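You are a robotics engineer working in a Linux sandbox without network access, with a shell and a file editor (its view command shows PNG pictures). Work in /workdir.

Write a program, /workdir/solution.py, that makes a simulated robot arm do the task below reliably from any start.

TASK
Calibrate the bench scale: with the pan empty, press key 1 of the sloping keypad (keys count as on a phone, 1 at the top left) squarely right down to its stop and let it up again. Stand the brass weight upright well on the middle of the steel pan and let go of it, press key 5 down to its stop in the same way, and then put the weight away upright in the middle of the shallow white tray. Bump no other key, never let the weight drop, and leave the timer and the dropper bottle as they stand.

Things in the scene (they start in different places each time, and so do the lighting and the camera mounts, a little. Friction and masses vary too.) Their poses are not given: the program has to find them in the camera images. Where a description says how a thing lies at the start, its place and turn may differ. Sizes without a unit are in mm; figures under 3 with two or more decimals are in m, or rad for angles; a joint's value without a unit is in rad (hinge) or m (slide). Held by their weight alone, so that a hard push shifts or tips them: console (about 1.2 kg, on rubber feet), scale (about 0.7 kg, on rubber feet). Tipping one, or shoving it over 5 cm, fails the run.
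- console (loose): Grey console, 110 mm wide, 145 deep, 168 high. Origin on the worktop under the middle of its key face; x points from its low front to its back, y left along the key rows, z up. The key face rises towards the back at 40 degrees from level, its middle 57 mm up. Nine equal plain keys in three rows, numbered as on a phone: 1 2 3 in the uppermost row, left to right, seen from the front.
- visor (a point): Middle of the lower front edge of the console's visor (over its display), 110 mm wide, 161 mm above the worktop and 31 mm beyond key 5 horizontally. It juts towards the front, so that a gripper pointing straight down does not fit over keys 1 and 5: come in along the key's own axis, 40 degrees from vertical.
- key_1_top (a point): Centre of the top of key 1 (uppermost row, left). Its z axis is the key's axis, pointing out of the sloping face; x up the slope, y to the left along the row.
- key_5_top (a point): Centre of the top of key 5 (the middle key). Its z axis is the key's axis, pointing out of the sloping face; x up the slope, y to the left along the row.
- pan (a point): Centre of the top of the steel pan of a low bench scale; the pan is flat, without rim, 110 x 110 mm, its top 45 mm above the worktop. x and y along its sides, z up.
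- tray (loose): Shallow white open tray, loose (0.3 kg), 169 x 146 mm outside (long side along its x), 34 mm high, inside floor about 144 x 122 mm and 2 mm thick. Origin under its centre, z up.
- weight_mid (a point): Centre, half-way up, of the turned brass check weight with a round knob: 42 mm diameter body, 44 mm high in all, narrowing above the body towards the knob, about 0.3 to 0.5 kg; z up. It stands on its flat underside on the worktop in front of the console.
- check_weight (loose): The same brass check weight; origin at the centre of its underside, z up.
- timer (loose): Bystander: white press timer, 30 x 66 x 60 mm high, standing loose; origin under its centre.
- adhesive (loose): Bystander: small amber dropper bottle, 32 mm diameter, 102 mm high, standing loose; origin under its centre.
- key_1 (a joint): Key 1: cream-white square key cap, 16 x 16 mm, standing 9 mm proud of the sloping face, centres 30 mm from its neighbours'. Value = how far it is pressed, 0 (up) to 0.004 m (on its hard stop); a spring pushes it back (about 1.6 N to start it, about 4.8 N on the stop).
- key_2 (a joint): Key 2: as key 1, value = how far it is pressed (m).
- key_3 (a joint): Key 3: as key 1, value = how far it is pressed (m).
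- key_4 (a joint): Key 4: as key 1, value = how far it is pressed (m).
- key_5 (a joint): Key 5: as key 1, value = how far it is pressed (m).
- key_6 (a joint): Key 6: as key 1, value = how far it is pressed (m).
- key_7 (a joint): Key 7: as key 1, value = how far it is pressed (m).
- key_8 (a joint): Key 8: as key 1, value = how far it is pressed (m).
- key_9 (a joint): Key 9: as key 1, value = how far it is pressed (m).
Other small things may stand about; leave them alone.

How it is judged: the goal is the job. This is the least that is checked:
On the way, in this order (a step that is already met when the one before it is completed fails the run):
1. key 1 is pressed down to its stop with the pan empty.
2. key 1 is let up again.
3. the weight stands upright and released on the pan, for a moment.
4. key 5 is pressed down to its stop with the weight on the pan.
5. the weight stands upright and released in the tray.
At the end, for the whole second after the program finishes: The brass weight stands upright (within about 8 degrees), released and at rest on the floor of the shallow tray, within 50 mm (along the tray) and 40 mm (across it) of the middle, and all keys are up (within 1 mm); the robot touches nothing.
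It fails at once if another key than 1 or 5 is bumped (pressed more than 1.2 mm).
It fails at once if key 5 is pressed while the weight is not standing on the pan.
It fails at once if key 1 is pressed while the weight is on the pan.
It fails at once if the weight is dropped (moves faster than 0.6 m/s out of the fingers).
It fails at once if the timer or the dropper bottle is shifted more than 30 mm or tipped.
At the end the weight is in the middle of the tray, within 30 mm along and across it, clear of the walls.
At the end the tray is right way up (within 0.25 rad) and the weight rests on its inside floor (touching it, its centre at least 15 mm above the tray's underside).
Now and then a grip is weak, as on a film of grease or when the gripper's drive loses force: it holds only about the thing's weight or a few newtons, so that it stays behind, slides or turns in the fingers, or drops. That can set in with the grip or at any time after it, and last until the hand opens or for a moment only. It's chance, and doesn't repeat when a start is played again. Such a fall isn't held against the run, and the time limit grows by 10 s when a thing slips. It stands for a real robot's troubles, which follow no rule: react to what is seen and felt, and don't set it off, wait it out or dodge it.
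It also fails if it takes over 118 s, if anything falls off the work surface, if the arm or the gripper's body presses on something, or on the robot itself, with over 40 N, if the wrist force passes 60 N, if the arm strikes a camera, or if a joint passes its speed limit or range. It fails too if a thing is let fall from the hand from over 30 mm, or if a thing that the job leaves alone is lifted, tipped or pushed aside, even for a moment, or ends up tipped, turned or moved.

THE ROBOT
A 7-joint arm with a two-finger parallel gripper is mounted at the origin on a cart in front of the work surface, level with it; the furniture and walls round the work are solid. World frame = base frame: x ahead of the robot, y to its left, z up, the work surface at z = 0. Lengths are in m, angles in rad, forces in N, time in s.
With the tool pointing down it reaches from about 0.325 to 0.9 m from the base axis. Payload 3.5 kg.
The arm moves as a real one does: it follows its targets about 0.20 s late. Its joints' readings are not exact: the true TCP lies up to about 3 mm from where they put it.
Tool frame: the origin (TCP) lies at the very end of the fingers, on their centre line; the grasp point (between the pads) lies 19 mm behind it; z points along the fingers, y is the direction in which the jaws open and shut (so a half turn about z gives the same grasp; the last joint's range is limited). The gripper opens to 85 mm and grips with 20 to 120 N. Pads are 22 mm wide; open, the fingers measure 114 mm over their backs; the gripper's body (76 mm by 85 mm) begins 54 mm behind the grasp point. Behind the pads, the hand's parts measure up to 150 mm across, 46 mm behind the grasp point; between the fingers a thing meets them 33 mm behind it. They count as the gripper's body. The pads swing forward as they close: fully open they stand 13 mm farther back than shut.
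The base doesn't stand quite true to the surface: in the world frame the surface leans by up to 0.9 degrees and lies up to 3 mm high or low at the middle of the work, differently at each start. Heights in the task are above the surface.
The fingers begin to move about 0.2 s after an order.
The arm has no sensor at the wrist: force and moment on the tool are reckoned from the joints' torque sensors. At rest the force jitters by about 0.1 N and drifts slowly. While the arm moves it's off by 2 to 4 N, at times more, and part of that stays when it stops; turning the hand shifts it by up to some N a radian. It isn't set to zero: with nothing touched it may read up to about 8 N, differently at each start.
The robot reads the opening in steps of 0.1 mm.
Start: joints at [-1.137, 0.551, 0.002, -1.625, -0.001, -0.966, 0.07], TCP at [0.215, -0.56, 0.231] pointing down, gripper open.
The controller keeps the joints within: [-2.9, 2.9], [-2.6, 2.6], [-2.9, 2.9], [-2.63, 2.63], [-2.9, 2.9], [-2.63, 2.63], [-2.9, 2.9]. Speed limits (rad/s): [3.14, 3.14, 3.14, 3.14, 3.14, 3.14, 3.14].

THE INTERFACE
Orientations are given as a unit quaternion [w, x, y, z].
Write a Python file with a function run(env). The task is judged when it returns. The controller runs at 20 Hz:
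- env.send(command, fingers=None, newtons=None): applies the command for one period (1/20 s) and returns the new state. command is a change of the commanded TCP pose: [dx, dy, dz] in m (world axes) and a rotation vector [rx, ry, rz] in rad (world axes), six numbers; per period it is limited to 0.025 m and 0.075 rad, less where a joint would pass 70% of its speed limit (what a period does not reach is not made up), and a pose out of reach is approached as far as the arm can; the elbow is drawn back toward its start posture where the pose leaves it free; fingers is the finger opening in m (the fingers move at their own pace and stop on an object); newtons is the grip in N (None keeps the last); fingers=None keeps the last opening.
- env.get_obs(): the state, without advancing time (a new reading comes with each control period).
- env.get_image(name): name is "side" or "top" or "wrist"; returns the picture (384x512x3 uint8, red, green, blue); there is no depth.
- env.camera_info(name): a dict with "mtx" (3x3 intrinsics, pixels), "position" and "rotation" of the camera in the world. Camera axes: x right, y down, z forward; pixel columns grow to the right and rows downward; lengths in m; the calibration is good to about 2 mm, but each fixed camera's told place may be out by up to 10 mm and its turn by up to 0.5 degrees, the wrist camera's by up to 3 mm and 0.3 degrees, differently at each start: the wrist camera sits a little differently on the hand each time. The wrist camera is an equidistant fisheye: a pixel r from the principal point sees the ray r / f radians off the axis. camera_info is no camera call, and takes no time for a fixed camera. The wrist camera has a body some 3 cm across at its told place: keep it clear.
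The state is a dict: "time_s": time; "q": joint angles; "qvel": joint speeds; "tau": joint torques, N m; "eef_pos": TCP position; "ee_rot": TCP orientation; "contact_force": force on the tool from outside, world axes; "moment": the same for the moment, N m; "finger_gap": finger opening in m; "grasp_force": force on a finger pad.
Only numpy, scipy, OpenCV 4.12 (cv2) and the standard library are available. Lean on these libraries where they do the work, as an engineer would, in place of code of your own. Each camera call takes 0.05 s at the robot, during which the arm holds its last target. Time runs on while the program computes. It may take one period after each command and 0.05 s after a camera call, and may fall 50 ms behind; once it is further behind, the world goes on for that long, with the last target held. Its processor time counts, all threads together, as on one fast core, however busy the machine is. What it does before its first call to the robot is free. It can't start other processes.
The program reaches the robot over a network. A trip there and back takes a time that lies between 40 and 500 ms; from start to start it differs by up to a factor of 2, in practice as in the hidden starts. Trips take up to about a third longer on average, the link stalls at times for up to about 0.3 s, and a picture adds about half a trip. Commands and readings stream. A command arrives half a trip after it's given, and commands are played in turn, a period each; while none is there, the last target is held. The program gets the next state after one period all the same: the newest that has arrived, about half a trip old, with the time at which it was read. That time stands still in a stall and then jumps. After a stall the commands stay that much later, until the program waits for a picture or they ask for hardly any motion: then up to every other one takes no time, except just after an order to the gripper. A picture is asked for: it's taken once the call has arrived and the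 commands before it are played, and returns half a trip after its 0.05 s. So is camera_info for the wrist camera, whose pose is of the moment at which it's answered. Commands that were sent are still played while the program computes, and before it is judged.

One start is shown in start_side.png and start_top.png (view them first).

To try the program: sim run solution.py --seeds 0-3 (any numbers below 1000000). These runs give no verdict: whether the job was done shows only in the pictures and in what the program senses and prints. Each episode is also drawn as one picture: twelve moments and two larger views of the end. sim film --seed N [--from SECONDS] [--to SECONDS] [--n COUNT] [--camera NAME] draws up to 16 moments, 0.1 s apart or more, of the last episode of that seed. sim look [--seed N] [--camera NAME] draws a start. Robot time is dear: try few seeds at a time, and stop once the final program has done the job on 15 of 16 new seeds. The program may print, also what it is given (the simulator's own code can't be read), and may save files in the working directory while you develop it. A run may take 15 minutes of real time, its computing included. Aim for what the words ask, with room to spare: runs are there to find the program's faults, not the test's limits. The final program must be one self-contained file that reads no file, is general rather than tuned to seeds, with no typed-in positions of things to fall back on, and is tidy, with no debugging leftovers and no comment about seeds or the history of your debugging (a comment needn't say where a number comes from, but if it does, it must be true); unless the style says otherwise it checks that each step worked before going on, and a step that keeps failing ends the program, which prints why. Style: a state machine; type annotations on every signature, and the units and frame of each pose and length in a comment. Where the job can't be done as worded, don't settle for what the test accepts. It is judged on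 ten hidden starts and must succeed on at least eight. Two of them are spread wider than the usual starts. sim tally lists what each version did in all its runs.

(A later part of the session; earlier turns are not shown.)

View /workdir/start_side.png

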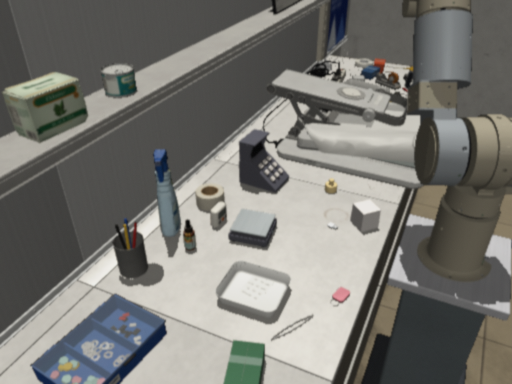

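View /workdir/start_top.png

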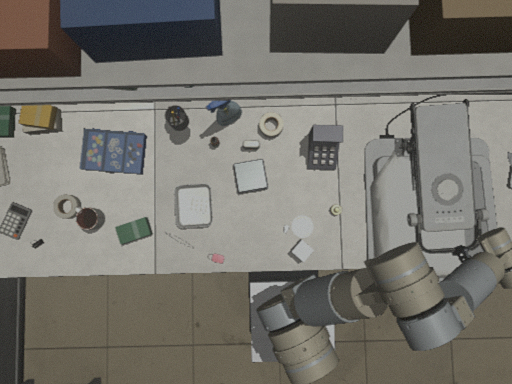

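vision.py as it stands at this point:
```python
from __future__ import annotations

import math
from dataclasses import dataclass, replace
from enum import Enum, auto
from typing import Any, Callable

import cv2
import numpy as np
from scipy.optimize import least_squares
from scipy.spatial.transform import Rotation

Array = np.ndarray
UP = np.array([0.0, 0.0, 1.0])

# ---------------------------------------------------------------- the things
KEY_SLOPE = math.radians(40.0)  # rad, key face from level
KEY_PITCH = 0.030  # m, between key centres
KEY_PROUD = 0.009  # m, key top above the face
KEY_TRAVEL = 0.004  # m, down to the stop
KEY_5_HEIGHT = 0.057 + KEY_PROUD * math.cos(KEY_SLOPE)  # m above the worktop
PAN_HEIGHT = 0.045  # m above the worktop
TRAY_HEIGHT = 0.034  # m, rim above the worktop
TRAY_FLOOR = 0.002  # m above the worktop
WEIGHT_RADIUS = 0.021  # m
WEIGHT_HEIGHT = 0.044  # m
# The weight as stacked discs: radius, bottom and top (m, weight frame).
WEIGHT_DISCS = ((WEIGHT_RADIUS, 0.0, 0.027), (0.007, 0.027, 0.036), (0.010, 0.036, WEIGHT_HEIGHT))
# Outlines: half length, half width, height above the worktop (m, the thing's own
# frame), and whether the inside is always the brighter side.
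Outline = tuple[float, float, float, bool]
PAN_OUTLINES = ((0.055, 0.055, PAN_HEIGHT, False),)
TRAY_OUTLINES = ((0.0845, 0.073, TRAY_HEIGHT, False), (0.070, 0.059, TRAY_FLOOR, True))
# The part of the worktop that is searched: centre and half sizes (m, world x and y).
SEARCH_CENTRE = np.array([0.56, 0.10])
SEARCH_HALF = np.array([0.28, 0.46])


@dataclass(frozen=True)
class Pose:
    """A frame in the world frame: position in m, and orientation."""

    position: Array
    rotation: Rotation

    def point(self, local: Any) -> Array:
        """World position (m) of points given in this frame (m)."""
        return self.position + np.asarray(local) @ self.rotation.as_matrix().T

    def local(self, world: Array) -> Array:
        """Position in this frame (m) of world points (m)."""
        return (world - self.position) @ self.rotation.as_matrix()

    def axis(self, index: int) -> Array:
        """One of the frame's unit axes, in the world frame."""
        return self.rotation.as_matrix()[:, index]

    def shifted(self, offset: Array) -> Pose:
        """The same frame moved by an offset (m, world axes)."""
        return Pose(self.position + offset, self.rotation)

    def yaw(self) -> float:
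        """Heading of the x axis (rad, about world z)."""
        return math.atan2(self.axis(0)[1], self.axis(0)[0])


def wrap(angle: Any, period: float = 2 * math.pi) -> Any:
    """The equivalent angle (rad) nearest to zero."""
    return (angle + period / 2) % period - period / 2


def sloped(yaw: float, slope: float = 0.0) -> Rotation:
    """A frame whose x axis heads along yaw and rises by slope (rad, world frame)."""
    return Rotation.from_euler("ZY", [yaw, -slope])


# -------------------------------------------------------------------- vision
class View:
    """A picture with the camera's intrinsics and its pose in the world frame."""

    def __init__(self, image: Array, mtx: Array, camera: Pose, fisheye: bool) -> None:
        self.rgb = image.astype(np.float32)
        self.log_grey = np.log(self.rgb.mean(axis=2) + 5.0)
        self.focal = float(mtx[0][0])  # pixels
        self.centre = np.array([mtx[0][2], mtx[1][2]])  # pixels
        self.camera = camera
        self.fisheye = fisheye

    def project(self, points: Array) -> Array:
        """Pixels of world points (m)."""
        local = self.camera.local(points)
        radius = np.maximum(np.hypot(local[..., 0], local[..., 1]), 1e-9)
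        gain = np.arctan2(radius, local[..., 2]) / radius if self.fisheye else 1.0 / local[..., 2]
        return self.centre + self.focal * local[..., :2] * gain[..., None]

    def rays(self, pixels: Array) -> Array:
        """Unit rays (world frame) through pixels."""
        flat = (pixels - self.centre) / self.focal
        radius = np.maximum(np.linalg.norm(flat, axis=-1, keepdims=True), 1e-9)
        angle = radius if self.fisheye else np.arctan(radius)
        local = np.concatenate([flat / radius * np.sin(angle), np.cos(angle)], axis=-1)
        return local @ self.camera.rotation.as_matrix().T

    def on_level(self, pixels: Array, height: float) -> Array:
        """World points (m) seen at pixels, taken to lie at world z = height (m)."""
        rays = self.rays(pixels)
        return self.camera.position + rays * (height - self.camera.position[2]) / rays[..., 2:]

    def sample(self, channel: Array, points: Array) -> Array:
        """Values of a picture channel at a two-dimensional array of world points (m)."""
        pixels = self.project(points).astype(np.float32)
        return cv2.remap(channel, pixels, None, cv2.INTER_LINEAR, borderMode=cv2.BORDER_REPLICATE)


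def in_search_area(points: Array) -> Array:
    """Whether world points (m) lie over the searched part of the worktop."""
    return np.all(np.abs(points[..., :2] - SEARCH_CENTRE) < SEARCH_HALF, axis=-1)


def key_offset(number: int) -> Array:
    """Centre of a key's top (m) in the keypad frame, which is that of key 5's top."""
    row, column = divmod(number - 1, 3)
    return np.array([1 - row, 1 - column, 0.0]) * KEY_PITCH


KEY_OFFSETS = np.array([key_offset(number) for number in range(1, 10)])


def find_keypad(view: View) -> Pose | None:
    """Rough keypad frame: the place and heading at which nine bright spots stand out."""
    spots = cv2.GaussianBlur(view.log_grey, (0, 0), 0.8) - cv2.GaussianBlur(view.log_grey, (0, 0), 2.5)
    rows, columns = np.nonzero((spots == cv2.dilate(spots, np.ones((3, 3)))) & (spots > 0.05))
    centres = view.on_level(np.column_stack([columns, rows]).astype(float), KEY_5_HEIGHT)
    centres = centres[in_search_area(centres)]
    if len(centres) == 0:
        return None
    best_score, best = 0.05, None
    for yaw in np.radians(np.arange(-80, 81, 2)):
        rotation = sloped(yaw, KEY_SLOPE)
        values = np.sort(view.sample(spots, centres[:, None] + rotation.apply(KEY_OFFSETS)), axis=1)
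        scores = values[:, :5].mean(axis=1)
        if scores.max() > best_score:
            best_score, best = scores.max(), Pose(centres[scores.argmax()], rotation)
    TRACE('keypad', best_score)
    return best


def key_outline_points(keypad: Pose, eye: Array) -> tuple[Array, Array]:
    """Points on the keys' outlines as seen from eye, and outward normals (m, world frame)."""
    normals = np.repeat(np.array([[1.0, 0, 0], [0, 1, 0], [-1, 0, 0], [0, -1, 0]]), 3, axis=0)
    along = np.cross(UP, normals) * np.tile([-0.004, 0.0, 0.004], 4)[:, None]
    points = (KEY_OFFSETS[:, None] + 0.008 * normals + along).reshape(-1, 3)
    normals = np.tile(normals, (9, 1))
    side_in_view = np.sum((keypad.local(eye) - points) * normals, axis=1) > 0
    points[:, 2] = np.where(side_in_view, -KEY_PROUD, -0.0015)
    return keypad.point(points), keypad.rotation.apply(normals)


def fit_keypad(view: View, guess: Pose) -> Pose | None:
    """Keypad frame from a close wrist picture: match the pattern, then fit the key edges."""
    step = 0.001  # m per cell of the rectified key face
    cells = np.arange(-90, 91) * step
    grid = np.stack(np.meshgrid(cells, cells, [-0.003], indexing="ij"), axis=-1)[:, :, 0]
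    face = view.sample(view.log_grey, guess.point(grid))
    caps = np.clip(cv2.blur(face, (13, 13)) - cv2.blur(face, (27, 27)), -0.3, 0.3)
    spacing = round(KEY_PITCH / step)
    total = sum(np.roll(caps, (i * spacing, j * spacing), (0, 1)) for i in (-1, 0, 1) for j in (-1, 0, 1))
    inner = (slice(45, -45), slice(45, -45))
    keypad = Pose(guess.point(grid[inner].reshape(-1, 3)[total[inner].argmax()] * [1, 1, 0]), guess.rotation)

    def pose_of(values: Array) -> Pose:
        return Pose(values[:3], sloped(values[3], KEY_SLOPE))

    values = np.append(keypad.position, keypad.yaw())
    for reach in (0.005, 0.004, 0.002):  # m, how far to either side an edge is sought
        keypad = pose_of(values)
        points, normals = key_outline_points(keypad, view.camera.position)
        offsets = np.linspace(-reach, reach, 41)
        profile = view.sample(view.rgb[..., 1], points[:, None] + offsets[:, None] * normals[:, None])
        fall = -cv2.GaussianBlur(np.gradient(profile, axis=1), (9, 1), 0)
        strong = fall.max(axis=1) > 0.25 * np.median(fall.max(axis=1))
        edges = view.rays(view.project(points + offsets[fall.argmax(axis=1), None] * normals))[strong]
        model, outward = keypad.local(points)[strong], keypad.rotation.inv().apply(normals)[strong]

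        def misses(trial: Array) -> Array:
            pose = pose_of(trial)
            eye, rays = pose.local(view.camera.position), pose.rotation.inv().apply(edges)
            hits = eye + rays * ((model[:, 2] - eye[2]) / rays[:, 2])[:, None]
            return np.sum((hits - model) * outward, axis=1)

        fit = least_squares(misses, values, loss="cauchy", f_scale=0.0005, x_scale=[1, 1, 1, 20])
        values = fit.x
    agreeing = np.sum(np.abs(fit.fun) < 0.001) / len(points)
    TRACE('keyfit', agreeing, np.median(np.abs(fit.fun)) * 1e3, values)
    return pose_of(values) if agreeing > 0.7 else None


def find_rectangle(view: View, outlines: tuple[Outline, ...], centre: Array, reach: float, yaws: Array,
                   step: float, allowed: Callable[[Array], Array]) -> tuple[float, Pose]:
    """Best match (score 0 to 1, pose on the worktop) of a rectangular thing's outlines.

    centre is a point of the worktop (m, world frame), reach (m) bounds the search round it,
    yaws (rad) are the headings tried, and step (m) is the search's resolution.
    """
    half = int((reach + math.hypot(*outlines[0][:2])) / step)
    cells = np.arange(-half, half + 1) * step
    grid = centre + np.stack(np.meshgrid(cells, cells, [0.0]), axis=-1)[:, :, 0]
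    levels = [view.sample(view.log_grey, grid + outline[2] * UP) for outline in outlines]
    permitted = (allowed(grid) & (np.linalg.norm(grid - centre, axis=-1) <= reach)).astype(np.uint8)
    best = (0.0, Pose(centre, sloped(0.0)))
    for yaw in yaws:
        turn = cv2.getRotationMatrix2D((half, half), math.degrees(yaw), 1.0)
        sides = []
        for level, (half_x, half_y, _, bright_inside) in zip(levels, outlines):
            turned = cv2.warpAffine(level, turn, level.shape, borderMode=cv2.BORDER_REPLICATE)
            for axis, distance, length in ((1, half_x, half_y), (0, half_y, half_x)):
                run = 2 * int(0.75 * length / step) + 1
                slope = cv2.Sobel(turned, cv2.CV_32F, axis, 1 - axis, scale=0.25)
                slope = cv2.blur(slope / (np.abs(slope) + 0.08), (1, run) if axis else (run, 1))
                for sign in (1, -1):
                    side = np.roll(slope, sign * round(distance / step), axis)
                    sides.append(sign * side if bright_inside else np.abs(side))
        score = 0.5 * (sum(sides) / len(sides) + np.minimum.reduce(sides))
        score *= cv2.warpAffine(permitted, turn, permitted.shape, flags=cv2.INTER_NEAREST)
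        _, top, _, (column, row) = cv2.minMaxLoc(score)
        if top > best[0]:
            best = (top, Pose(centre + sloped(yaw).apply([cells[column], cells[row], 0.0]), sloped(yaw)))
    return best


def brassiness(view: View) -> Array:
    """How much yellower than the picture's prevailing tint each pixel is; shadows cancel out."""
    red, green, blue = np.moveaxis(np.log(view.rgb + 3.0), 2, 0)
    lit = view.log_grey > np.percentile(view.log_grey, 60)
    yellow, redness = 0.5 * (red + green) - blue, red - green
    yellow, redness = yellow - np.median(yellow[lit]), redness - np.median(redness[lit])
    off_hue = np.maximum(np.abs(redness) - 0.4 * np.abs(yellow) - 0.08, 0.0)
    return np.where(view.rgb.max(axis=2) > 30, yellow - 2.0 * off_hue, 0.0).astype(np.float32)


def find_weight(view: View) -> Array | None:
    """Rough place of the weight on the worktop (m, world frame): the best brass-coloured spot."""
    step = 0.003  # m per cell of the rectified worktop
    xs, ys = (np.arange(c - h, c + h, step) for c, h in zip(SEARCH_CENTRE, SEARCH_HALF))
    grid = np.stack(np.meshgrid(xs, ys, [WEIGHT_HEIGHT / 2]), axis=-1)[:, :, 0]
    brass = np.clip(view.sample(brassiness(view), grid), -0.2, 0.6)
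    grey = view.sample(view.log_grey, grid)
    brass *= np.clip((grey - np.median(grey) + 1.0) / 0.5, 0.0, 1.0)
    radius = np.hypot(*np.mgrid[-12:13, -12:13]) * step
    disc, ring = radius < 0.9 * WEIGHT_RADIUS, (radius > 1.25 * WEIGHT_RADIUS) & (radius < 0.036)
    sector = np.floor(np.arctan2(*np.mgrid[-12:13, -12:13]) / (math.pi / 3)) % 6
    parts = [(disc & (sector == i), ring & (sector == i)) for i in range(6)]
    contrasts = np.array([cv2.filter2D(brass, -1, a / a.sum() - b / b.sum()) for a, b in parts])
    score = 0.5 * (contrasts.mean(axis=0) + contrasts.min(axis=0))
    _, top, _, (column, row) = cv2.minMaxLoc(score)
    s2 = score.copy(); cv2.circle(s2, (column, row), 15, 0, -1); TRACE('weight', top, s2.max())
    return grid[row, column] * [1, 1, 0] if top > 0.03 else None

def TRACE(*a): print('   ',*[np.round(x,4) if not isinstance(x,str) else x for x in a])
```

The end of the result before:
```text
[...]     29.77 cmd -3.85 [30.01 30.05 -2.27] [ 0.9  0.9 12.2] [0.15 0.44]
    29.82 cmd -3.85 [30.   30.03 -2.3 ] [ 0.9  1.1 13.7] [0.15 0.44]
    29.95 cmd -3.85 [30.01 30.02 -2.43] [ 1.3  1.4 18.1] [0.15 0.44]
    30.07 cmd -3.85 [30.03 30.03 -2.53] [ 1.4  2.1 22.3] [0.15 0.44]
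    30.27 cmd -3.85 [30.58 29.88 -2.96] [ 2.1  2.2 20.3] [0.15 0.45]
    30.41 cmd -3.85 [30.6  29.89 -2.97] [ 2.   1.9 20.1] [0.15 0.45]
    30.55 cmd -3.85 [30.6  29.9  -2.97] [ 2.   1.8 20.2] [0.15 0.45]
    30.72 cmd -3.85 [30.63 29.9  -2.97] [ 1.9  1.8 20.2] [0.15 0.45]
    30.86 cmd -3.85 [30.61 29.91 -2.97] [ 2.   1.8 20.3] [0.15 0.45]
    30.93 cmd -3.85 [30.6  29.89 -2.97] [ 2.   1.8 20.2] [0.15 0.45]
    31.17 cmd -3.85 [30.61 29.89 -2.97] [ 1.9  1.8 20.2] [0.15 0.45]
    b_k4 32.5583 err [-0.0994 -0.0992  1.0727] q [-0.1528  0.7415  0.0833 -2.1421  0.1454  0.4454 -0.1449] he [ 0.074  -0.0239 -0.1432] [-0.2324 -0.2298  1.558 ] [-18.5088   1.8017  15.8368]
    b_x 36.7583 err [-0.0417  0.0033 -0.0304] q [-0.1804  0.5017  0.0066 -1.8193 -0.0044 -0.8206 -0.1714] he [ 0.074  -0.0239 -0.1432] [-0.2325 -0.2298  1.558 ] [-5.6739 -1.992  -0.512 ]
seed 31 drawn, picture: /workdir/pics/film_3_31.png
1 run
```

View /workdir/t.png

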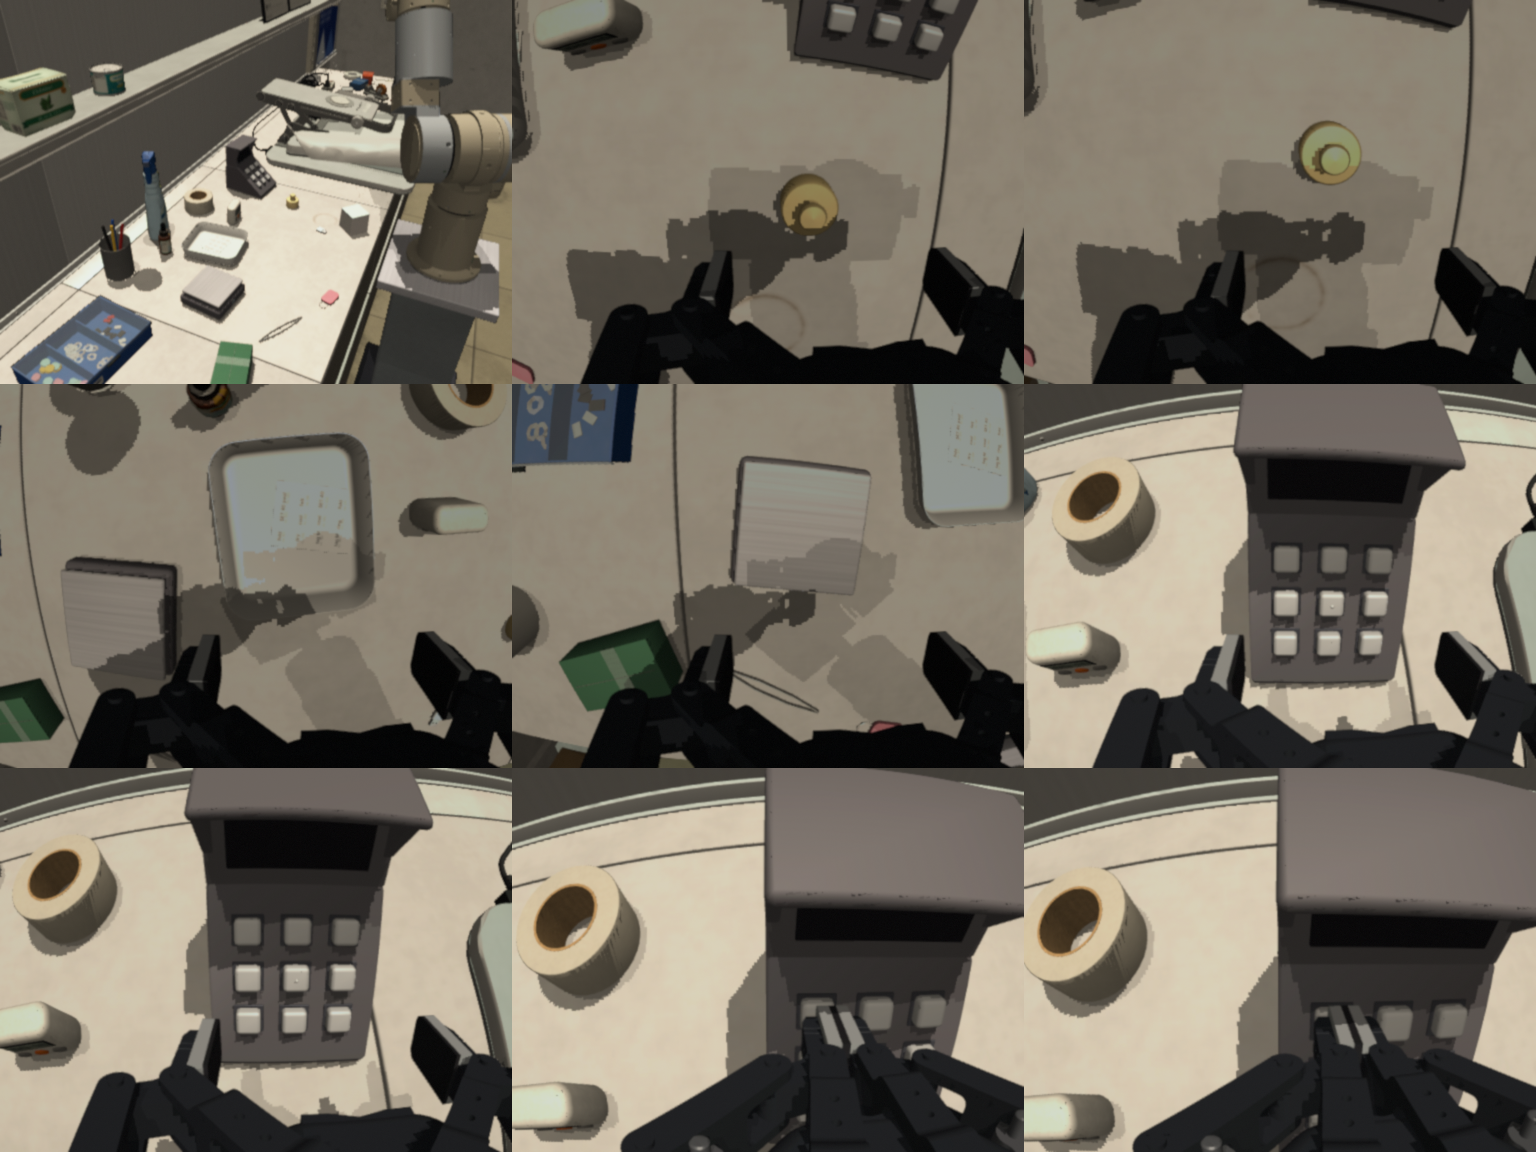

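```bash
cd /workdir; cat > t2.py <<'E'
import pickle
from vision import *
Q=lambda a:Rotation.from_quat(a,scalar_first=True)
out=[]
for f,ns in (('a',['a_k1','a_k2','a_w1']),('b',['b_k3','b_k4','b_k1'])):
    sh,log=pickle.load(open(f'd/{f}.pk','rb'))
    for n in ns:
        im,ci,o=sh[n];v=View(im,ci['mtx'],Pose(ci['position'],Q(ci['rotation'])),True);T=Pose(o['eef_pos'],Q(o['ee_rot']));print(ci['mtx'][:2].ravel(),o['finger_gap'])
        g=o['finger_gap']/2;z=-.013 if g>.04 else 0
        x0,y0,S,w=(260,200,4,130) if g<.01 else (170,170,520/320,320)
        c=np.zeros((w,w,3),'u1');cc=im[y0:y0+w,x0:x0+w,::-1];c[:cc.shape[0],:cc.shape[1]]=cc
        c=cv2.resize((255*(c/255.)**.6).astype('u1'),(520,520),interpolation=cv2.INTER_CUBIC)
        for s in(1,-1):
            p=v.project(T.point([[.011,s*g,z-.0375],[.011,s*g,z],[.011,s*(g+.0075),z],[.011,s*(g+.0075),z-.0375]]))
            cv2.polylines(c,[np.round((p-[x0,y0]+.5)*S-.5).astype(int)],True,(0,0,255))
        out.append(c)
cv2.imwrite('t.png',np.vstack([np.hstack(out[:3]),np.hstack(out[3:])]))
E
python3 t2.py
```

View /workdir/t.png

```text
[349.28943226   0.         258.52296707   0.         349.28943226
 193.86429509] 0.0
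[349.28943226   0.         258.52296707   0.         349.28943226
 193.86429509] 0.0
[349.28943226   0.         258.52296707   0.         349.28943226
 193.86429509] 0.085422
[349.28943226   0.         258.52296707   0.         349.28943226
 193.86429509] 0.0
[349.28943226   0.         258.52296707   0.         349.28943226
 193.86429509] 0.0
[349.28943226   0.         258.52296707   0.         349.28943226
 193.86429509] 0.085422
```

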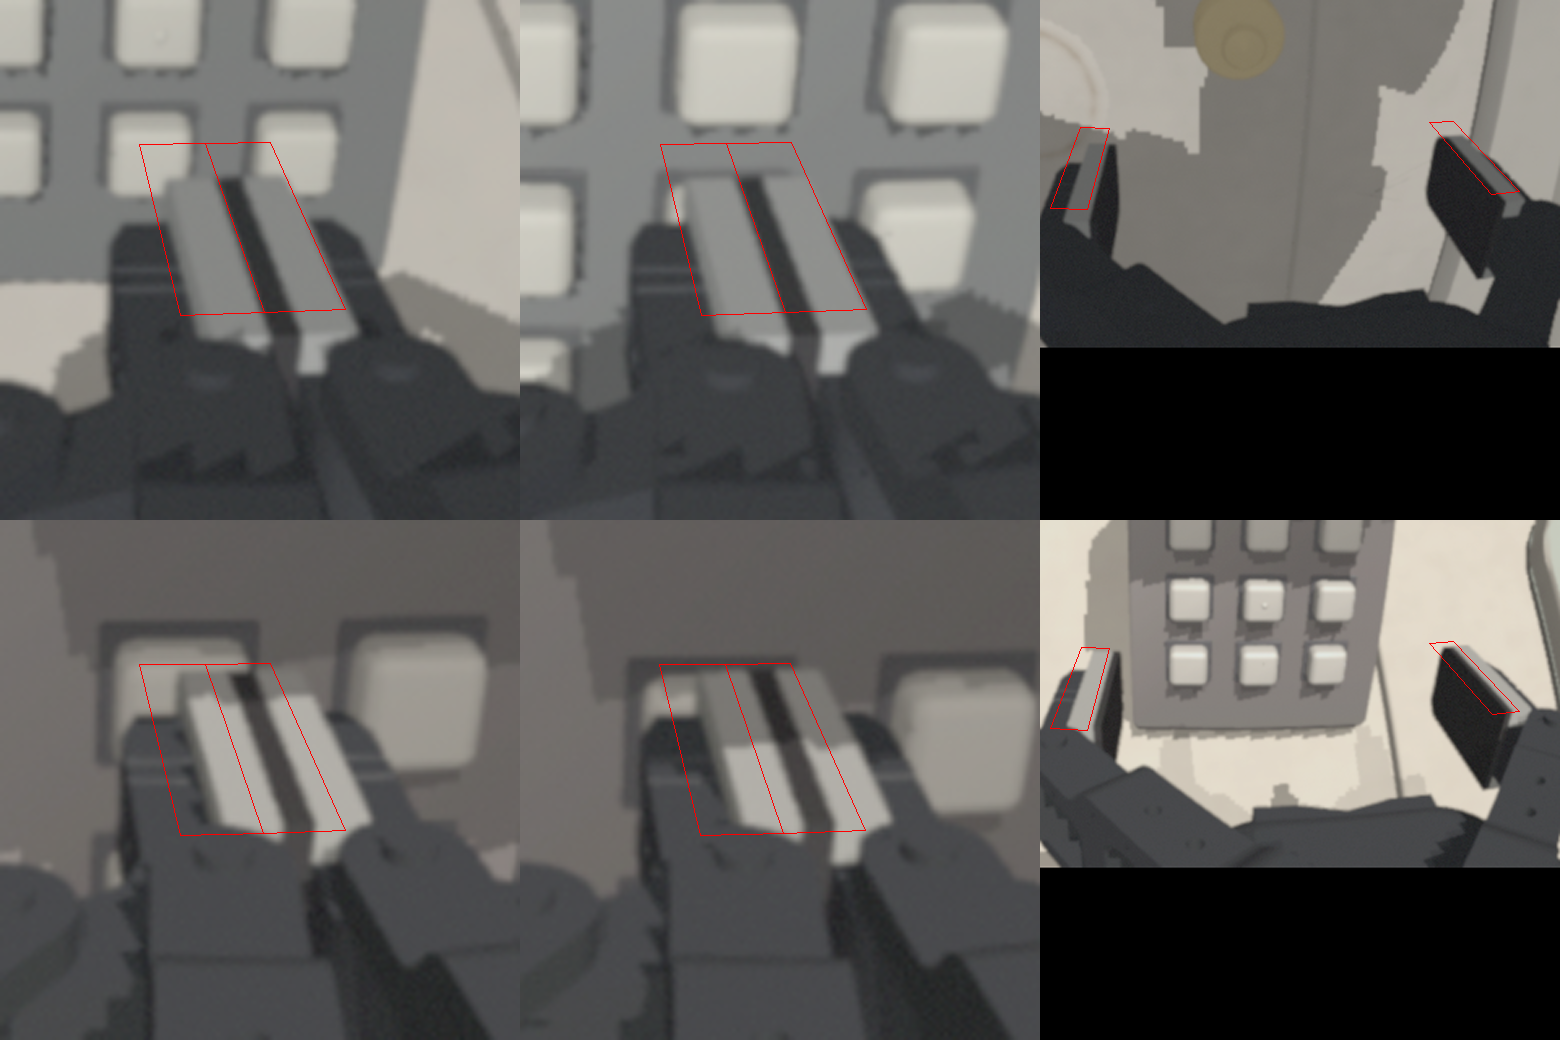

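```bash
cd /workdir; python3 - <<'E'
s=open('vision.py').read()
a=s.index('def key_outline_points');b=s.index('def find_rectangle')
s=s[:a]+'''Edges = tuple[Array, Array, Array]  # points (m), tangents and directions to the darker side


def fit_edges(view: View, edges_of: Callable[[Pose], Edges], pose_of: Callable[[Array], Pose],
              values: Array, reaches: tuple[float, ...]) -> tuple[float, Pose]:
    """Fit a model's edges (given in its own frame) to the brightness steps of a picture.

    Each round looks reach pixels to either side. Returns the share of edge points
    that agree with the fit, and the model's pose in the world frame.
    """
    for reach in reaches:
        pose = pose_of(values)
        points, tangents, darker = edges_of(pose)
        pixels = view.project(pose.point(points))
        normals = (view.project(pose.point(points + 0.001 * tangents)) - pixels)[:, ::-1] * [1, -1]
        side = np.sum((view.project(pose.point(points + 0.001 * darker)) - pixels) * normals, axis=1)
        normals *= (np.sign(side) / np.linalg.norm(normals, axis=1))[:, None]
        offsets = np.arange(-reach, reach + 0.1, 0.2)
        lines = (pixels[:, None] + offsets[:, None] * normals[:, None]).astype(np.float32)
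        profiles = cv2.remap(np.sqrt(view.rgb[..., 1]), lines, None, cv2.INTER_LINEAR)
        fall = -cv2.GaussianBlur(np.gradient(profiles, axis=1), (11, 1), 0)
        found = pixels + offsets[fall.argmax(axis=1), None] * normals

        def misses(trial: Array) -> Array:
            return np.sum((view.project(pose_of(trial).point(points)) - found) * normals, axis=1)

        fit = least_squares(misses, values, loss="cauchy", f_scale=0.7, x_scale="jac")
        values = fit.x
    TRACE('edges', np.mean(np.abs(fit.fun) < 1.5), np.median(np.abs(fit.fun)), values)
    return float(np.mean(np.abs(fit.fun) < 1.5)), pose_of(values)


def fit_pads(view: View, tool: Pose, gap: float) -> Array | None:
    """Where the wide-open pads appear (m, tool frame) relative to where they are.

    This is the error of the wrist camera's told place, with its sign reversed. The
    black inner faces of the pads give the edges; gap is the finger opening (m).
    """
    x, y, z = np.eye(3)
    rows = []
    for side in (-1, 1):
        tip = side * gap / 2 * y - PAD_RETREAT * z
        rows += [(tip + t * x, x, -z) for t in np.linspace(-0.006, 0.008, 12)]
        rows += [(tip + PAD_WIDTH / 2 * x - t * z, z, -x) for t in np.linspace(0.004, 0.024, 12)]
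    edges = tuple(np.array(column) for column in zip(*rows))
    starts = np.stack(np.meshgrid(*[np.arange(-0.006, 0.0061, 0.001)] * 3), axis=-1).reshape(-1, 1, 3)
    inside, outside = (view.sample(view.log_grey, tool.point(starts + edges[0] + k * edges[2]))
                       for k in (0.0015, -0.0015))
    start = starts[np.minimum(outside - inside, 0.7).mean(axis=1).argmax(), 0]
    share, seen = fit_edges(view, lambda _: edges, lambda shift: Pose(tool.point(shift), tool.rotation),
                            start, (3.0, 2.0))
    shift = tool.local(seen.position)
    return shift if share > 0.75 and np.linalg.norm(shift) < 0.009 else None


def fit_keypad(view: View, guess: Pose) -> Pose | None:
    """Keypad frame from a close wrist picture: match the pattern, then fit the keys' outlines."""
    step = 0.001  # m per cell of the rectified key face
    cells = np.arange(-90, 91) * step
    grid = np.stack(np.meshgrid(cells, cells, [-0.003], indexing="ij"), axis=-1)[:, :, 0]
    face = view.sample(view.log_grey, guess.point(grid))
    caps = np.clip(cv2.blur(face, (13, 13)) - cv2.blur(face, (27, 27)), -0.3, 0.3)
    spacing = round(KEY_PITCH / step)
    total = sum(np.roll(caps, (i * spacing, j * spacing), (0, 1)) for i in (-1, 0, 1) for j in (-1, 0, 1))
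    inner = (slice(45, -45), slice(45, -45))
    centre = guess.point(grid[inner].reshape(-1, 3)[total[inner].argmax()] * [1, 1, 0])

    def outlines(keypad: Pose) -> Edges:
        outward = np.tile(np.repeat([[1.0, 0, 0], [0, 1, 0], [-1, 0, 0], [0, -1, 0]], 3, axis=0), (9, 1))
        tangents = np.cross(UP, outward)
        points = (np.repeat(KEY_OFFSETS, 12, axis=0) + KEY_WIDTH / 2 * outward
                  + np.tile([-0.004, 0.0, 0.004], 36)[:, None] * tangents)
        flank_in_view = np.sum((keypad.local(view.camera.position) - points) * outward, axis=1) > 0
        points[:, 2] = np.where(flank_in_view, -KEY_PROUD, -0.0015)
        return points, tangents, outward

    share, keypad = fit_edges(view, outlines, lambda v: Pose(v[:3], sloped(v[3], KEY_SLOPE)),
                              np.append(centre, guess.yaw()), (8.0, 5.0, 3.0))
    return keypad if share > 0.65 else None


'''+s[b:]
s=s.replace("KEY_PROUD = ","KEY_WIDTH = 0.016  # m\nKEY_PROUD = ",1).replace("# Outlines:","PAD_WIDTH = 0.022\nPAD_RETREAT = 0.013\n# Outlines:")
s=s.replace("def TRACE",'''
def weight_contour(view: View, near: Array, reach: float) -> Array | None:
    """Pixels round the weight-sized brass patch nearest to a point (m, world frame)."""
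    brass = cv2.GaussianBlur(brassiness(view), (0, 0), 0.7)
    scale = view.focal / np.linalg.norm(near - view.camera.position)  # pixels per m
    centre, radius = view.project(near), WEIGHT_RADIUS * scale
    region = np.zeros(brass.shape, np.uint8)
    cv2.circle(region, tuple(int(c) for c in centre), int(reach * scale + 1.5 * radius), 1, -1)
    level = float(np.max(cv2.blur(brass, (int(radius),) * 2) * region))
    mask = ((brass > max(0.55 * level, 0.1)) * region).astype(np.uint8)
    mask = cv2.morphologyEx(mask, cv2.MORPH_OPEN, np.ones((3, 3), np.uint8))
    contours = [c[:, 0].astype(float) for c in cv2.findContours(mask, cv2.RETR_EXTERNAL, cv2.CHAIN_APPROX_NONE)[0]
                if 0.45 < cv2.contourArea(c) / (math.pi * radius ** 2) < 3.0]
    TRACE('level', level, len(contours))
    if not contours:
        return None
    contour = min(contours, key=lambda c: np.linalg.norm(c.mean(axis=0) - centre))
    contour = contour[np.linspace(0, len(contour), 70, endpoint=False).astype(int)]
    outward = contour - contour.mean(axis=0)
    return contour + 0.5 * outward / np.linalg.norm(outward, axis=1, keepdims=True)


def silhouette_misses(eye: Array, rays: Array, middle: Array, axis: Array) -> Array:
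    """By how much (m) rays from eye pass the weight; negative where they go through it.

    middle is the weight's centre half-way up (m, world frame), axis points to its knob.
    """
    depths = (rays @ (middle - eye))[:, None] + np.linspace(-0.032, 0.032, 44)
    points = eye - middle + depths[..., None] * rays[:, None]
    along = points @ axis
    radial = np.sqrt(np.maximum(np.sum(points ** 2, axis=-1) - along ** 2, 0.0))
    distances = []
    for radius, bottom, top in WEIGHT_DISCS:
        out = radial - radius + 0.001
        over = np.abs(along + (WEIGHT_HEIGHT - bottom - top) / 2) - (top - bottom) / 2 + 0.001
        distances.append(np.hypot(np.maximum(out, 0), np.maximum(over, 0)) + np.minimum(np.maximum(out, over), 0))
    return np.min(distances, axis=(0, 2)) - 0.001


def TRACE''')
open('vision.py','w').write(s)
E
cat > t2.py <<'E'
import pickle,vision
from vision import *
np.set_printoptions(precision=4,suppress=True)
Q=lambda a:Rotation.from_quat(a,scalar_first=True)
out=[];D={}
for f,w in (('a',[.40,-.156,.022]),('b',[.49,-.085,.022])):
    sh,log=pickle.load(open(f'd/{f}.pk','rb'));S=[]
    def V(n,d=np.zeros(3)):
        im,ci,o=sh[n];T=Pose(o['eef_pos'],Q(o['ee_rot']));return View(im,ci['mtx'],Pose(ci['position']-T.rotation.apply(d),Q(ci['rotation'])),True),T,o['finger_gap']
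    for n in sh:
        if 'top' in n or 'side' in n or n[-2:]=='2s' or sh[n][2]['finger_gap']<.08:continue
        print(n,end='');r=fit_pads(*V(n))
        if r is not None:S.append(r)
    d=np.median(S,0)
    if f=='b':
        k=Pose(np.array([0.6356,-0.1351,0.0671]),sloped(-.125,KEY_SLOPE))
        for n in('b_k1','b_k2'):print(k.local(fit_keypad(V(n,d)[0],k.shifted([.01,.01,0])).position))
    n=f+('_k2' if f=='a' else '_k4');v,T,_=V(n,d);x0,y0,S=260,200,4
    c=cv2.resize((255*(v.rgb[y0:y0+130,x0:x0+130,::-1]/255.)**.6).astype('u1'),(520,520),interpolation=cv2.INTER_CUBIC)
    for s in(1,-1):
        p=v.project(T.point([[.011,0,-.0375],[.011,0,0],[.011,s*.0075,0],[.011,s*(.0075),-.0375]]))
        cv2.polylines(c,[np.round((p-[x0,y0]+.5)*S-.5).astype(int)],True,(0,0,255))
    out.append(c);obs=[]
    for n in (['a_w1','a_w2','a_s1','a_s2'] if f=='a' else ['b_w1','b_w2','b_x']):
        v=V(n,d)[0];c=weight_contour(v,np.array(w),.03)
        if c is None:continue
        r=v.rays(c);obs.append((v.camera.position,r))
        ft=least_squares(lambda x:silhouette_misses(v.camera.position,r,x,UP),w,loss='cauchy',f_scale=.0005);print(n,ft.x,np.median(abs(ft.fun))*1e3)
    D[f]=obs,w
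def res(x):
    vision.WEIGHT_DISCS=((x[6],0,x[7]),(.007,x[7],x[9]),(x[8],x[9],.044))
    return np.concatenate([silhouette_misses(e,r,x[3*i:3*i+3],UP) for i,f in enumerate('ab') for e,r in D[f][0]])
ft=least_squares(res,np.r_[D['a'][1],D['b'][1],.021,.027,.01,.036],loss='cauchy',f_scale=.0005);print(ft.x,np.median(abs(ft.fun)))
cv2.imwrite('t.png',np.hstack(out))
E
python3 t2.py
```

View /workdir/t.png

```text
a_s1    edges 0.8958 0.294 [ 0.0001  0.0015 -0.0031]
a_s2    edges 0.9167 0.278 [ 0.      0.0015 -0.0028]
a_pan    edges 0.9375 0.4226 [ 0.0001  0.0015 -0.0029]
a_tray    edges 0.9375 0.5105 [ 0.0001  0.0014 -0.003 ]
a_w1    edges 0.7708 0.3831 [-0.      0.0016 -0.0029]
a_w2    edges 0.875 0.2867 [-0.      0.0015 -0.0029]
    level 0.3415 1
a_w1 [ 0.3993 -0.1604  0.0156] 0.1678446485151787
    level 0.3509 1
a_w2 [ 0.3997 -0.1614  0.0159] 0.16229262243569648
    level 0.349 1
a_s1 [ 0.3999 -0.1612  0.0122] 0.3047415577419907
    level 0.3574 1
a_s2 [ 0.3952 -0.177  -0.0052] 0.3566590111489189
b_w1    edges 0.7292 0.304 [ 0.0026  0.0028 -0.0029]
b_w2    edges 0.7083 0.2675 [ 0.0025  0.0028 -0.0029]
b_tray    edges 0.7292 0.2387 [ 0.0025  0.0028 -0.003 ]
b_pan    edges 0.7292 0.27 [ 0.0026  0.0028 -0.0029]
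b_k1    edges 0.7083 0.3373 [ 0.0026  0.0027 -0.0029]
b_k2    edges 0.7708 0.1935 [ 0.0023  0.0029 -0.0027]
b_x    edges 0.7083 0.2147 [ 0.0026  0.0027 -0.0028]
    edges 0.9352 0.3814 [ 0.6356 -0.1324  0.0635 -0.1208]
[-0.0026  0.0026 -0.0025]
    edges 0.9444 0.3781 [ 0.6357 -0.1322  0.0639 -0.1213]
[-0.0022  0.0029 -0.0023]
    level 0.3649 1
b_w1 [ 0.4865 -0.0853  0.013 ] 0.170740220371824
    level 0.2844 1
b_w2 [ 0.4877 -0.0849  0.0158] 0.34378249787230497
    level 0.3728 1
b_x [ 0.485  -0.0851  0.0081] 0.1834091141741011
[ 0.3999 -0.1612  0.0156  0.4867 -0.0854  0.0145  0.0211  0.0249  0.0075
  0.036 ] 0.00037011784113647264
```

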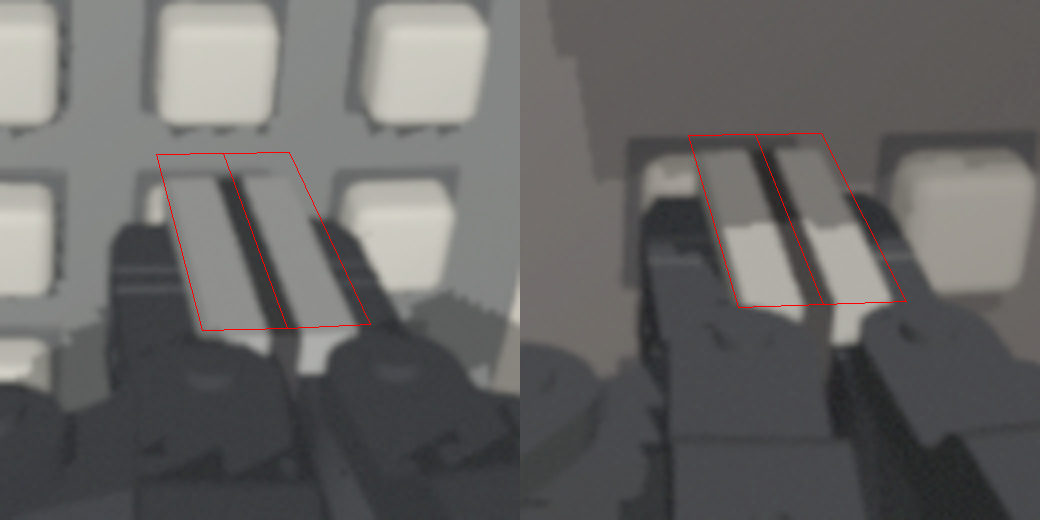

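```bash
cd /workdir; sed -i 's/rows += \[(tip + PAD_WIDTH \/ 2 \* x - t \* z, z, -x)/rows += [(tip + PAD_WIDTH \/ 2 * x + side * 0.0013 * y - t * z, z, -x)/' vision.py; sed -i 's/^cv2.imwrite.*//' t2.py; cat >> t2.py <<'E'
E
python3 - <<'E'
s=open('/workdir/t2.py').read()
s=s.replace("    out.append(c);obs=[]","""    out.append(c);obs=[]
    v,T,g=V(f+'_w2',d)
    for x0,sd in((150,-1),(385,1)):
        y0=230;c=cv2.resize((255*(v.rgb[y0:y0+130,x0:x0+127,::-1]/255.)**.45).astype('u1'),None,fx=4,fy=4,interpolation=cv2.INTER_CUBIC)
        p=v.project(T.point([[-.011,sd*g/2,-.05],[-.011,sd*g/2,-.013],[.011,sd*g/2,-.013],[.011,sd*(g/2+.0013),-.013],[.011,sd*(g/2+.0013),-.05]]))
        cv2.polylines(c,[np.round((p-[x0,y0]+.5)*S-.5).astype(int)],False,(0,0,255));out.append(c)
""")+"cv2.imwrite('t.png',np.vstack([np.hstack(out[:3]),np.hstack(out[3:])]))\n"
open('/workdir/t2.py','w').write(s)
E
python3 t2.py
```

View /workdir/t.png

```text
a_s1    edges 1.0 0.2323 [-0.0015  0.0017 -0.0028]
a_s2    edges 1.0 0.1865 [-0.0015  0.0017 -0.0025]
a_pan    edges 1.0 0.249 [-0.0015  0.0017 -0.0026]
a_tray    edges 1.0 0.2044 [-0.0014  0.0017 -0.0025]
a_w1    edges 1.0 0.1956 [-0.0014  0.0018 -0.0027]
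a_w2    edges 1.0 0.2016 [-0.0015  0.0017 -0.0026]
    level 0.3415 1
a_w1 [ 0.4008 -0.1601  0.0159] 0.1678446483641145
    level 0.3509 1
a_w2 [ 0.4009 -0.1612  0.0169] 0.16229258150926032
    level 0.349 1
a_s1 [ 0.4015 -0.1609  0.0125] 0.3047426341651611
    level 0.3574 1
a_s2 [ 0.3967 -0.1768 -0.0049] 0.357431550418994
b_w1    edges 1.0 0.0636 [ 0.0013  0.0029 -0.0027]
b_w2    edges 1.0 0.1767 [ 0.0013  0.0029 -0.0027]
b_tray    edges 1.0 0.1453 [ 0.0014  0.0029 -0.0029]
b_pan    edges 1.0 0.1501 [ 0.0013  0.0029 -0.0028]
b_k1    edges 1.0 0.1777 [ 0.0014  0.0028 -0.0027]
b_k2    edges 1.0 0.1763 [ 0.0012  0.0029 -0.0027]
b_x    edges 1.0 0.1819 [ 0.0014  0.0028 -0.0027]
    edges 0.9352 0.3758 [ 0.6363 -0.1325  0.064  -0.1208]
[-0.0017  0.0027 -0.0026]
    edges 0.9444 0.3864 [ 0.6365 -0.1323  0.0645 -0.1215]
[-0.0013  0.0029 -0.0023]
    level 0.3649 1
b_w1 [ 0.4875 -0.0853  0.013 ] 0.17074170511965242
    level 0.2844 1
b_w2 [ 0.4886 -0.0849  0.0158] 0.3437831670116912
    level 0.3728 1
b_x [ 0.486  -0.0851  0.0081] 0.1834089658415424
[ 0.4013 -0.161   0.0157  0.4876 -0.0854  0.0143  0.0211  0.0249  0.0075
  0.036 ] 0.0004013255888237956
```

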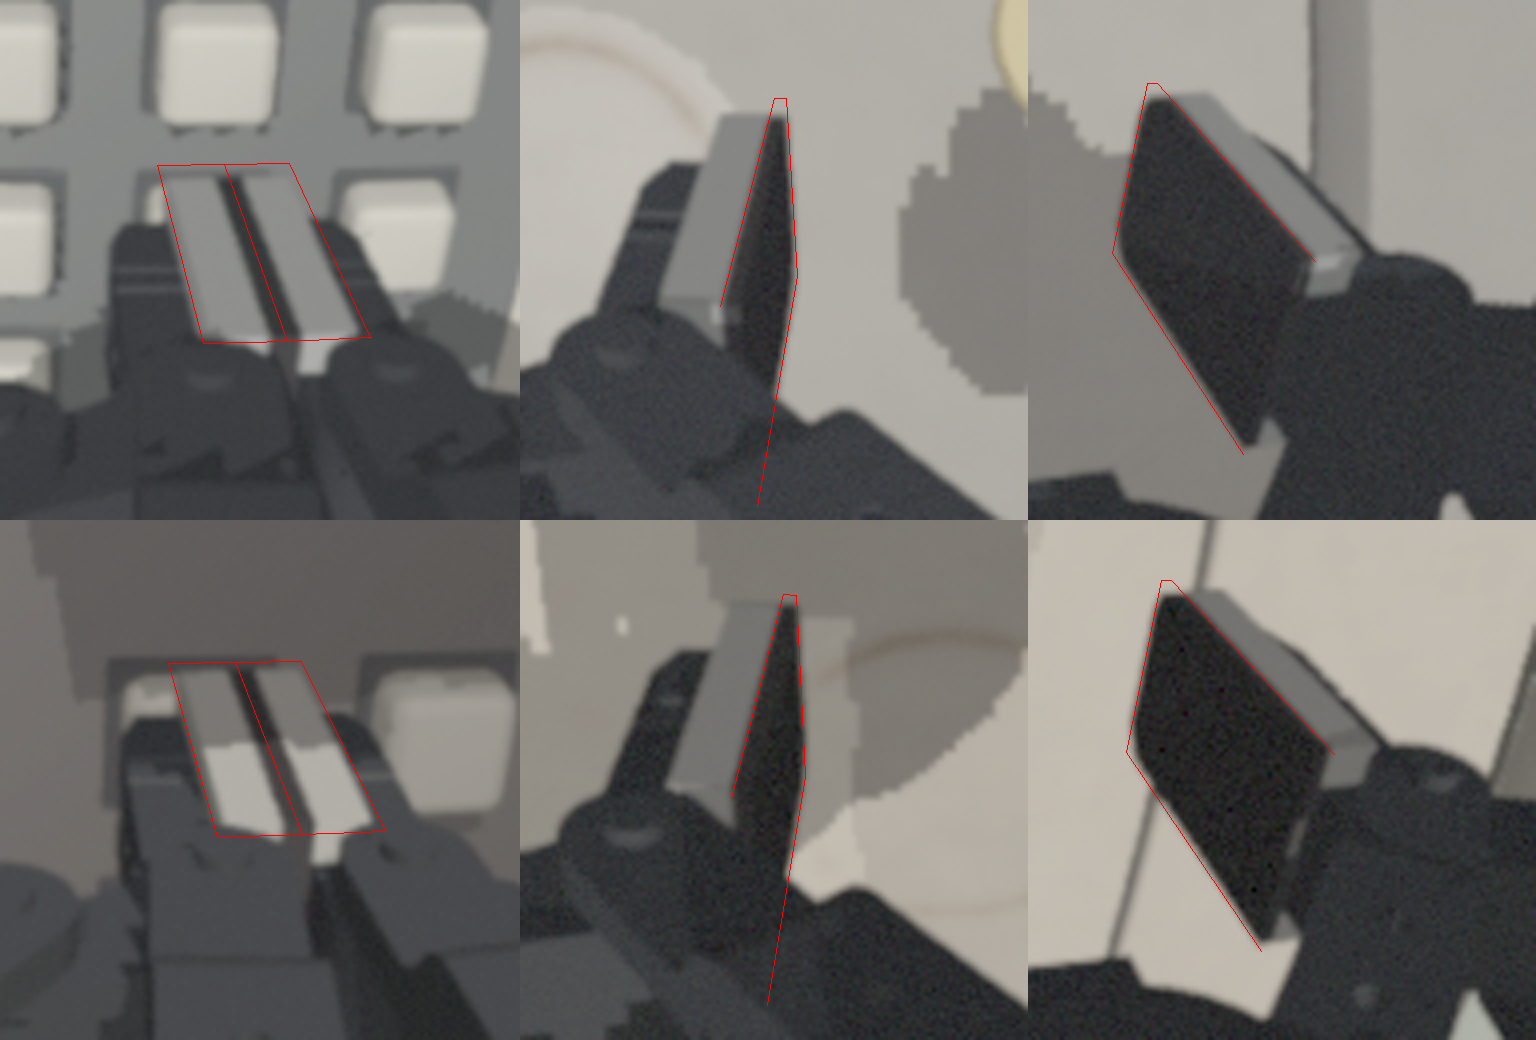

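```bash
cd /workdir; cat > ba.py <<'E'
import pickle,itertools,sys
from vision import *
np.set_printoptions(precision=4,suppress=True)
Q=lambda a:Rotation.from_quat(a,scalar_first=True)
def run(f):
    sh,_=pickle.load(open(f'd/{f}.pk','rb'));ns=[n for n in sh if 'top' not in n and 'side' not in n and n[-2:]!='2s' and n not in('b_k4',)]
    Vs={n:View(sh[n][0],sh[n][1]['mtx'],Pose(sh[n][1]['position'],Q(sh[n][1]['rotation'])),True) for n in ns}
    # table-plane matches via rectified patches
    st=.001;xs=np.arange(.22,.9,st);ys=np.arange(-.3,.62,st);G=np.stack(np.meshgrid(xs,ys,[0.]),-1)[:,:,0]
    O={}
    for n,v in Vs.items():
        p=v.project(G);ok=(p[...,0]>4)&(p[...,0]<508)&(p[...,1]>4)&(p[...,1]<240)&(np.linalg.norm(G-v.camera.position,axis=-1)<.6)
        g=v.sample(v.log_grey,G);g=np.clip(cv2.GaussianBlur(g,(0,0),1.5)-cv2.GaussianBlur(g,(0,0),8),-.15,.15)
        O[n]=g,cv2.erode(ok.astype('u1'),np.ones((61,61)))
    M=[]
    for a,b in itertools.combinations(ns,2):
        m=O[a][1]&O[b][1]
        for y in range(32,len(ys)-32,20):
          for x in range(32,len(xs)-32,20):
            if not m[y,x]:continue
            r=cv2.matchTemplate(O[b][0][y-30:y+31,x-30:x+31],O[a][0][y-20:y+21,x-20:x+21],cv2.TM_CCOEFF_NORMED)
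            _,mx,_,(i,j)=cv2.minMaxLoc(r)
            if mx<.8 or not(2<i<18 and 2<j<18):continue
            rr=r.copy();rr[j-2:j+3,i-2:i+3]=0
            if rr.max()>mx-.06:continue
            sp=lambda l,c,h:(l-h)/(2*(l-2*c+h))
            d=np.array([i-10+sp(*r[j,i-1:i+2]),j-10+sp(*r[j-1:j+2,i]),0])*st
            M.append((ns.index(a),ns.index(b),*Vs[a].project(G[y,x]),*Vs[b].project(G[y,x]+d)))
    M=np.array(M);print(f,len(M),'matches',sorted(set(map(tuple,M[:,:2].astype(int).tolist()))))
    def res(x):
        P=np.zeros((2,len(M),2))
        for k,n in enumerate(ns):
            v=View.__new__(View);v.fisheye=True;c=Vs[n].camera;v.focal=Vs[n].focal*(1+x[0]);v.centre=Vs[n].centre
            v.camera=Pose(c.point(x[1:4]),c.rotation*Rotation.from_rotvec(x[4:7]))
            for s in(0,1):
                m=M[:,s]==k
                if m.any():
                    r=v.rays(M[m,2+2*s:4+2*s]);nn=np.array([-x[8],-x[9],1]);p=v.camera.position
                    P[s,m]=(p+r*((x[7]-(p-[.5,0,0])@nn)/(r@nn))[:,None])[:,:2]
        return np.r_[(P[0]-P[1]).ravel(),x[1:4]*.15,x[4:7]*.05]
    ft=least_squares(res,np.zeros(10),loss='cauchy',f_scale=.0005,x_scale='jac');print('df',ft.x[0].round(4),'t',ft.x[1:4],'r',ft.x[4:7],'plane',ft.x[7:],np.median(abs(ft.fun)))
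run('a');run('b')
E
python3 ba.py
```

```text
a 324 matches [(0, 1), (0, 2), (0, 3), (0, 4), (0, 5), (0, 6), (1, 2), (1, 3), (1, 4), (1, 5), (2, 3), (3, 4), (3, 5), (4, 5), (5, 6), (6, 7)]
df -0.0073 t [-0.0132 -0.0045  0.0044] r [-0.0062  0.0028  0.0038] plane [-0.0019 -0.0015  0.0118] 0.0003003768039109983
b 192 matches [(0, 1), (0, 2), (0, 7), (1, 2), (1, 7), (2, 3), (2, 7), (3, 7), (4, 5), (4, 6), (5, 6), (5, 7)]
df -0.0081 t [0.0094 0.0099 0.0082] r [-0.0017 -0.007  -0.003 ] plane [-0.0031  0.0183  0.0077] 0.00020124666180499143
```

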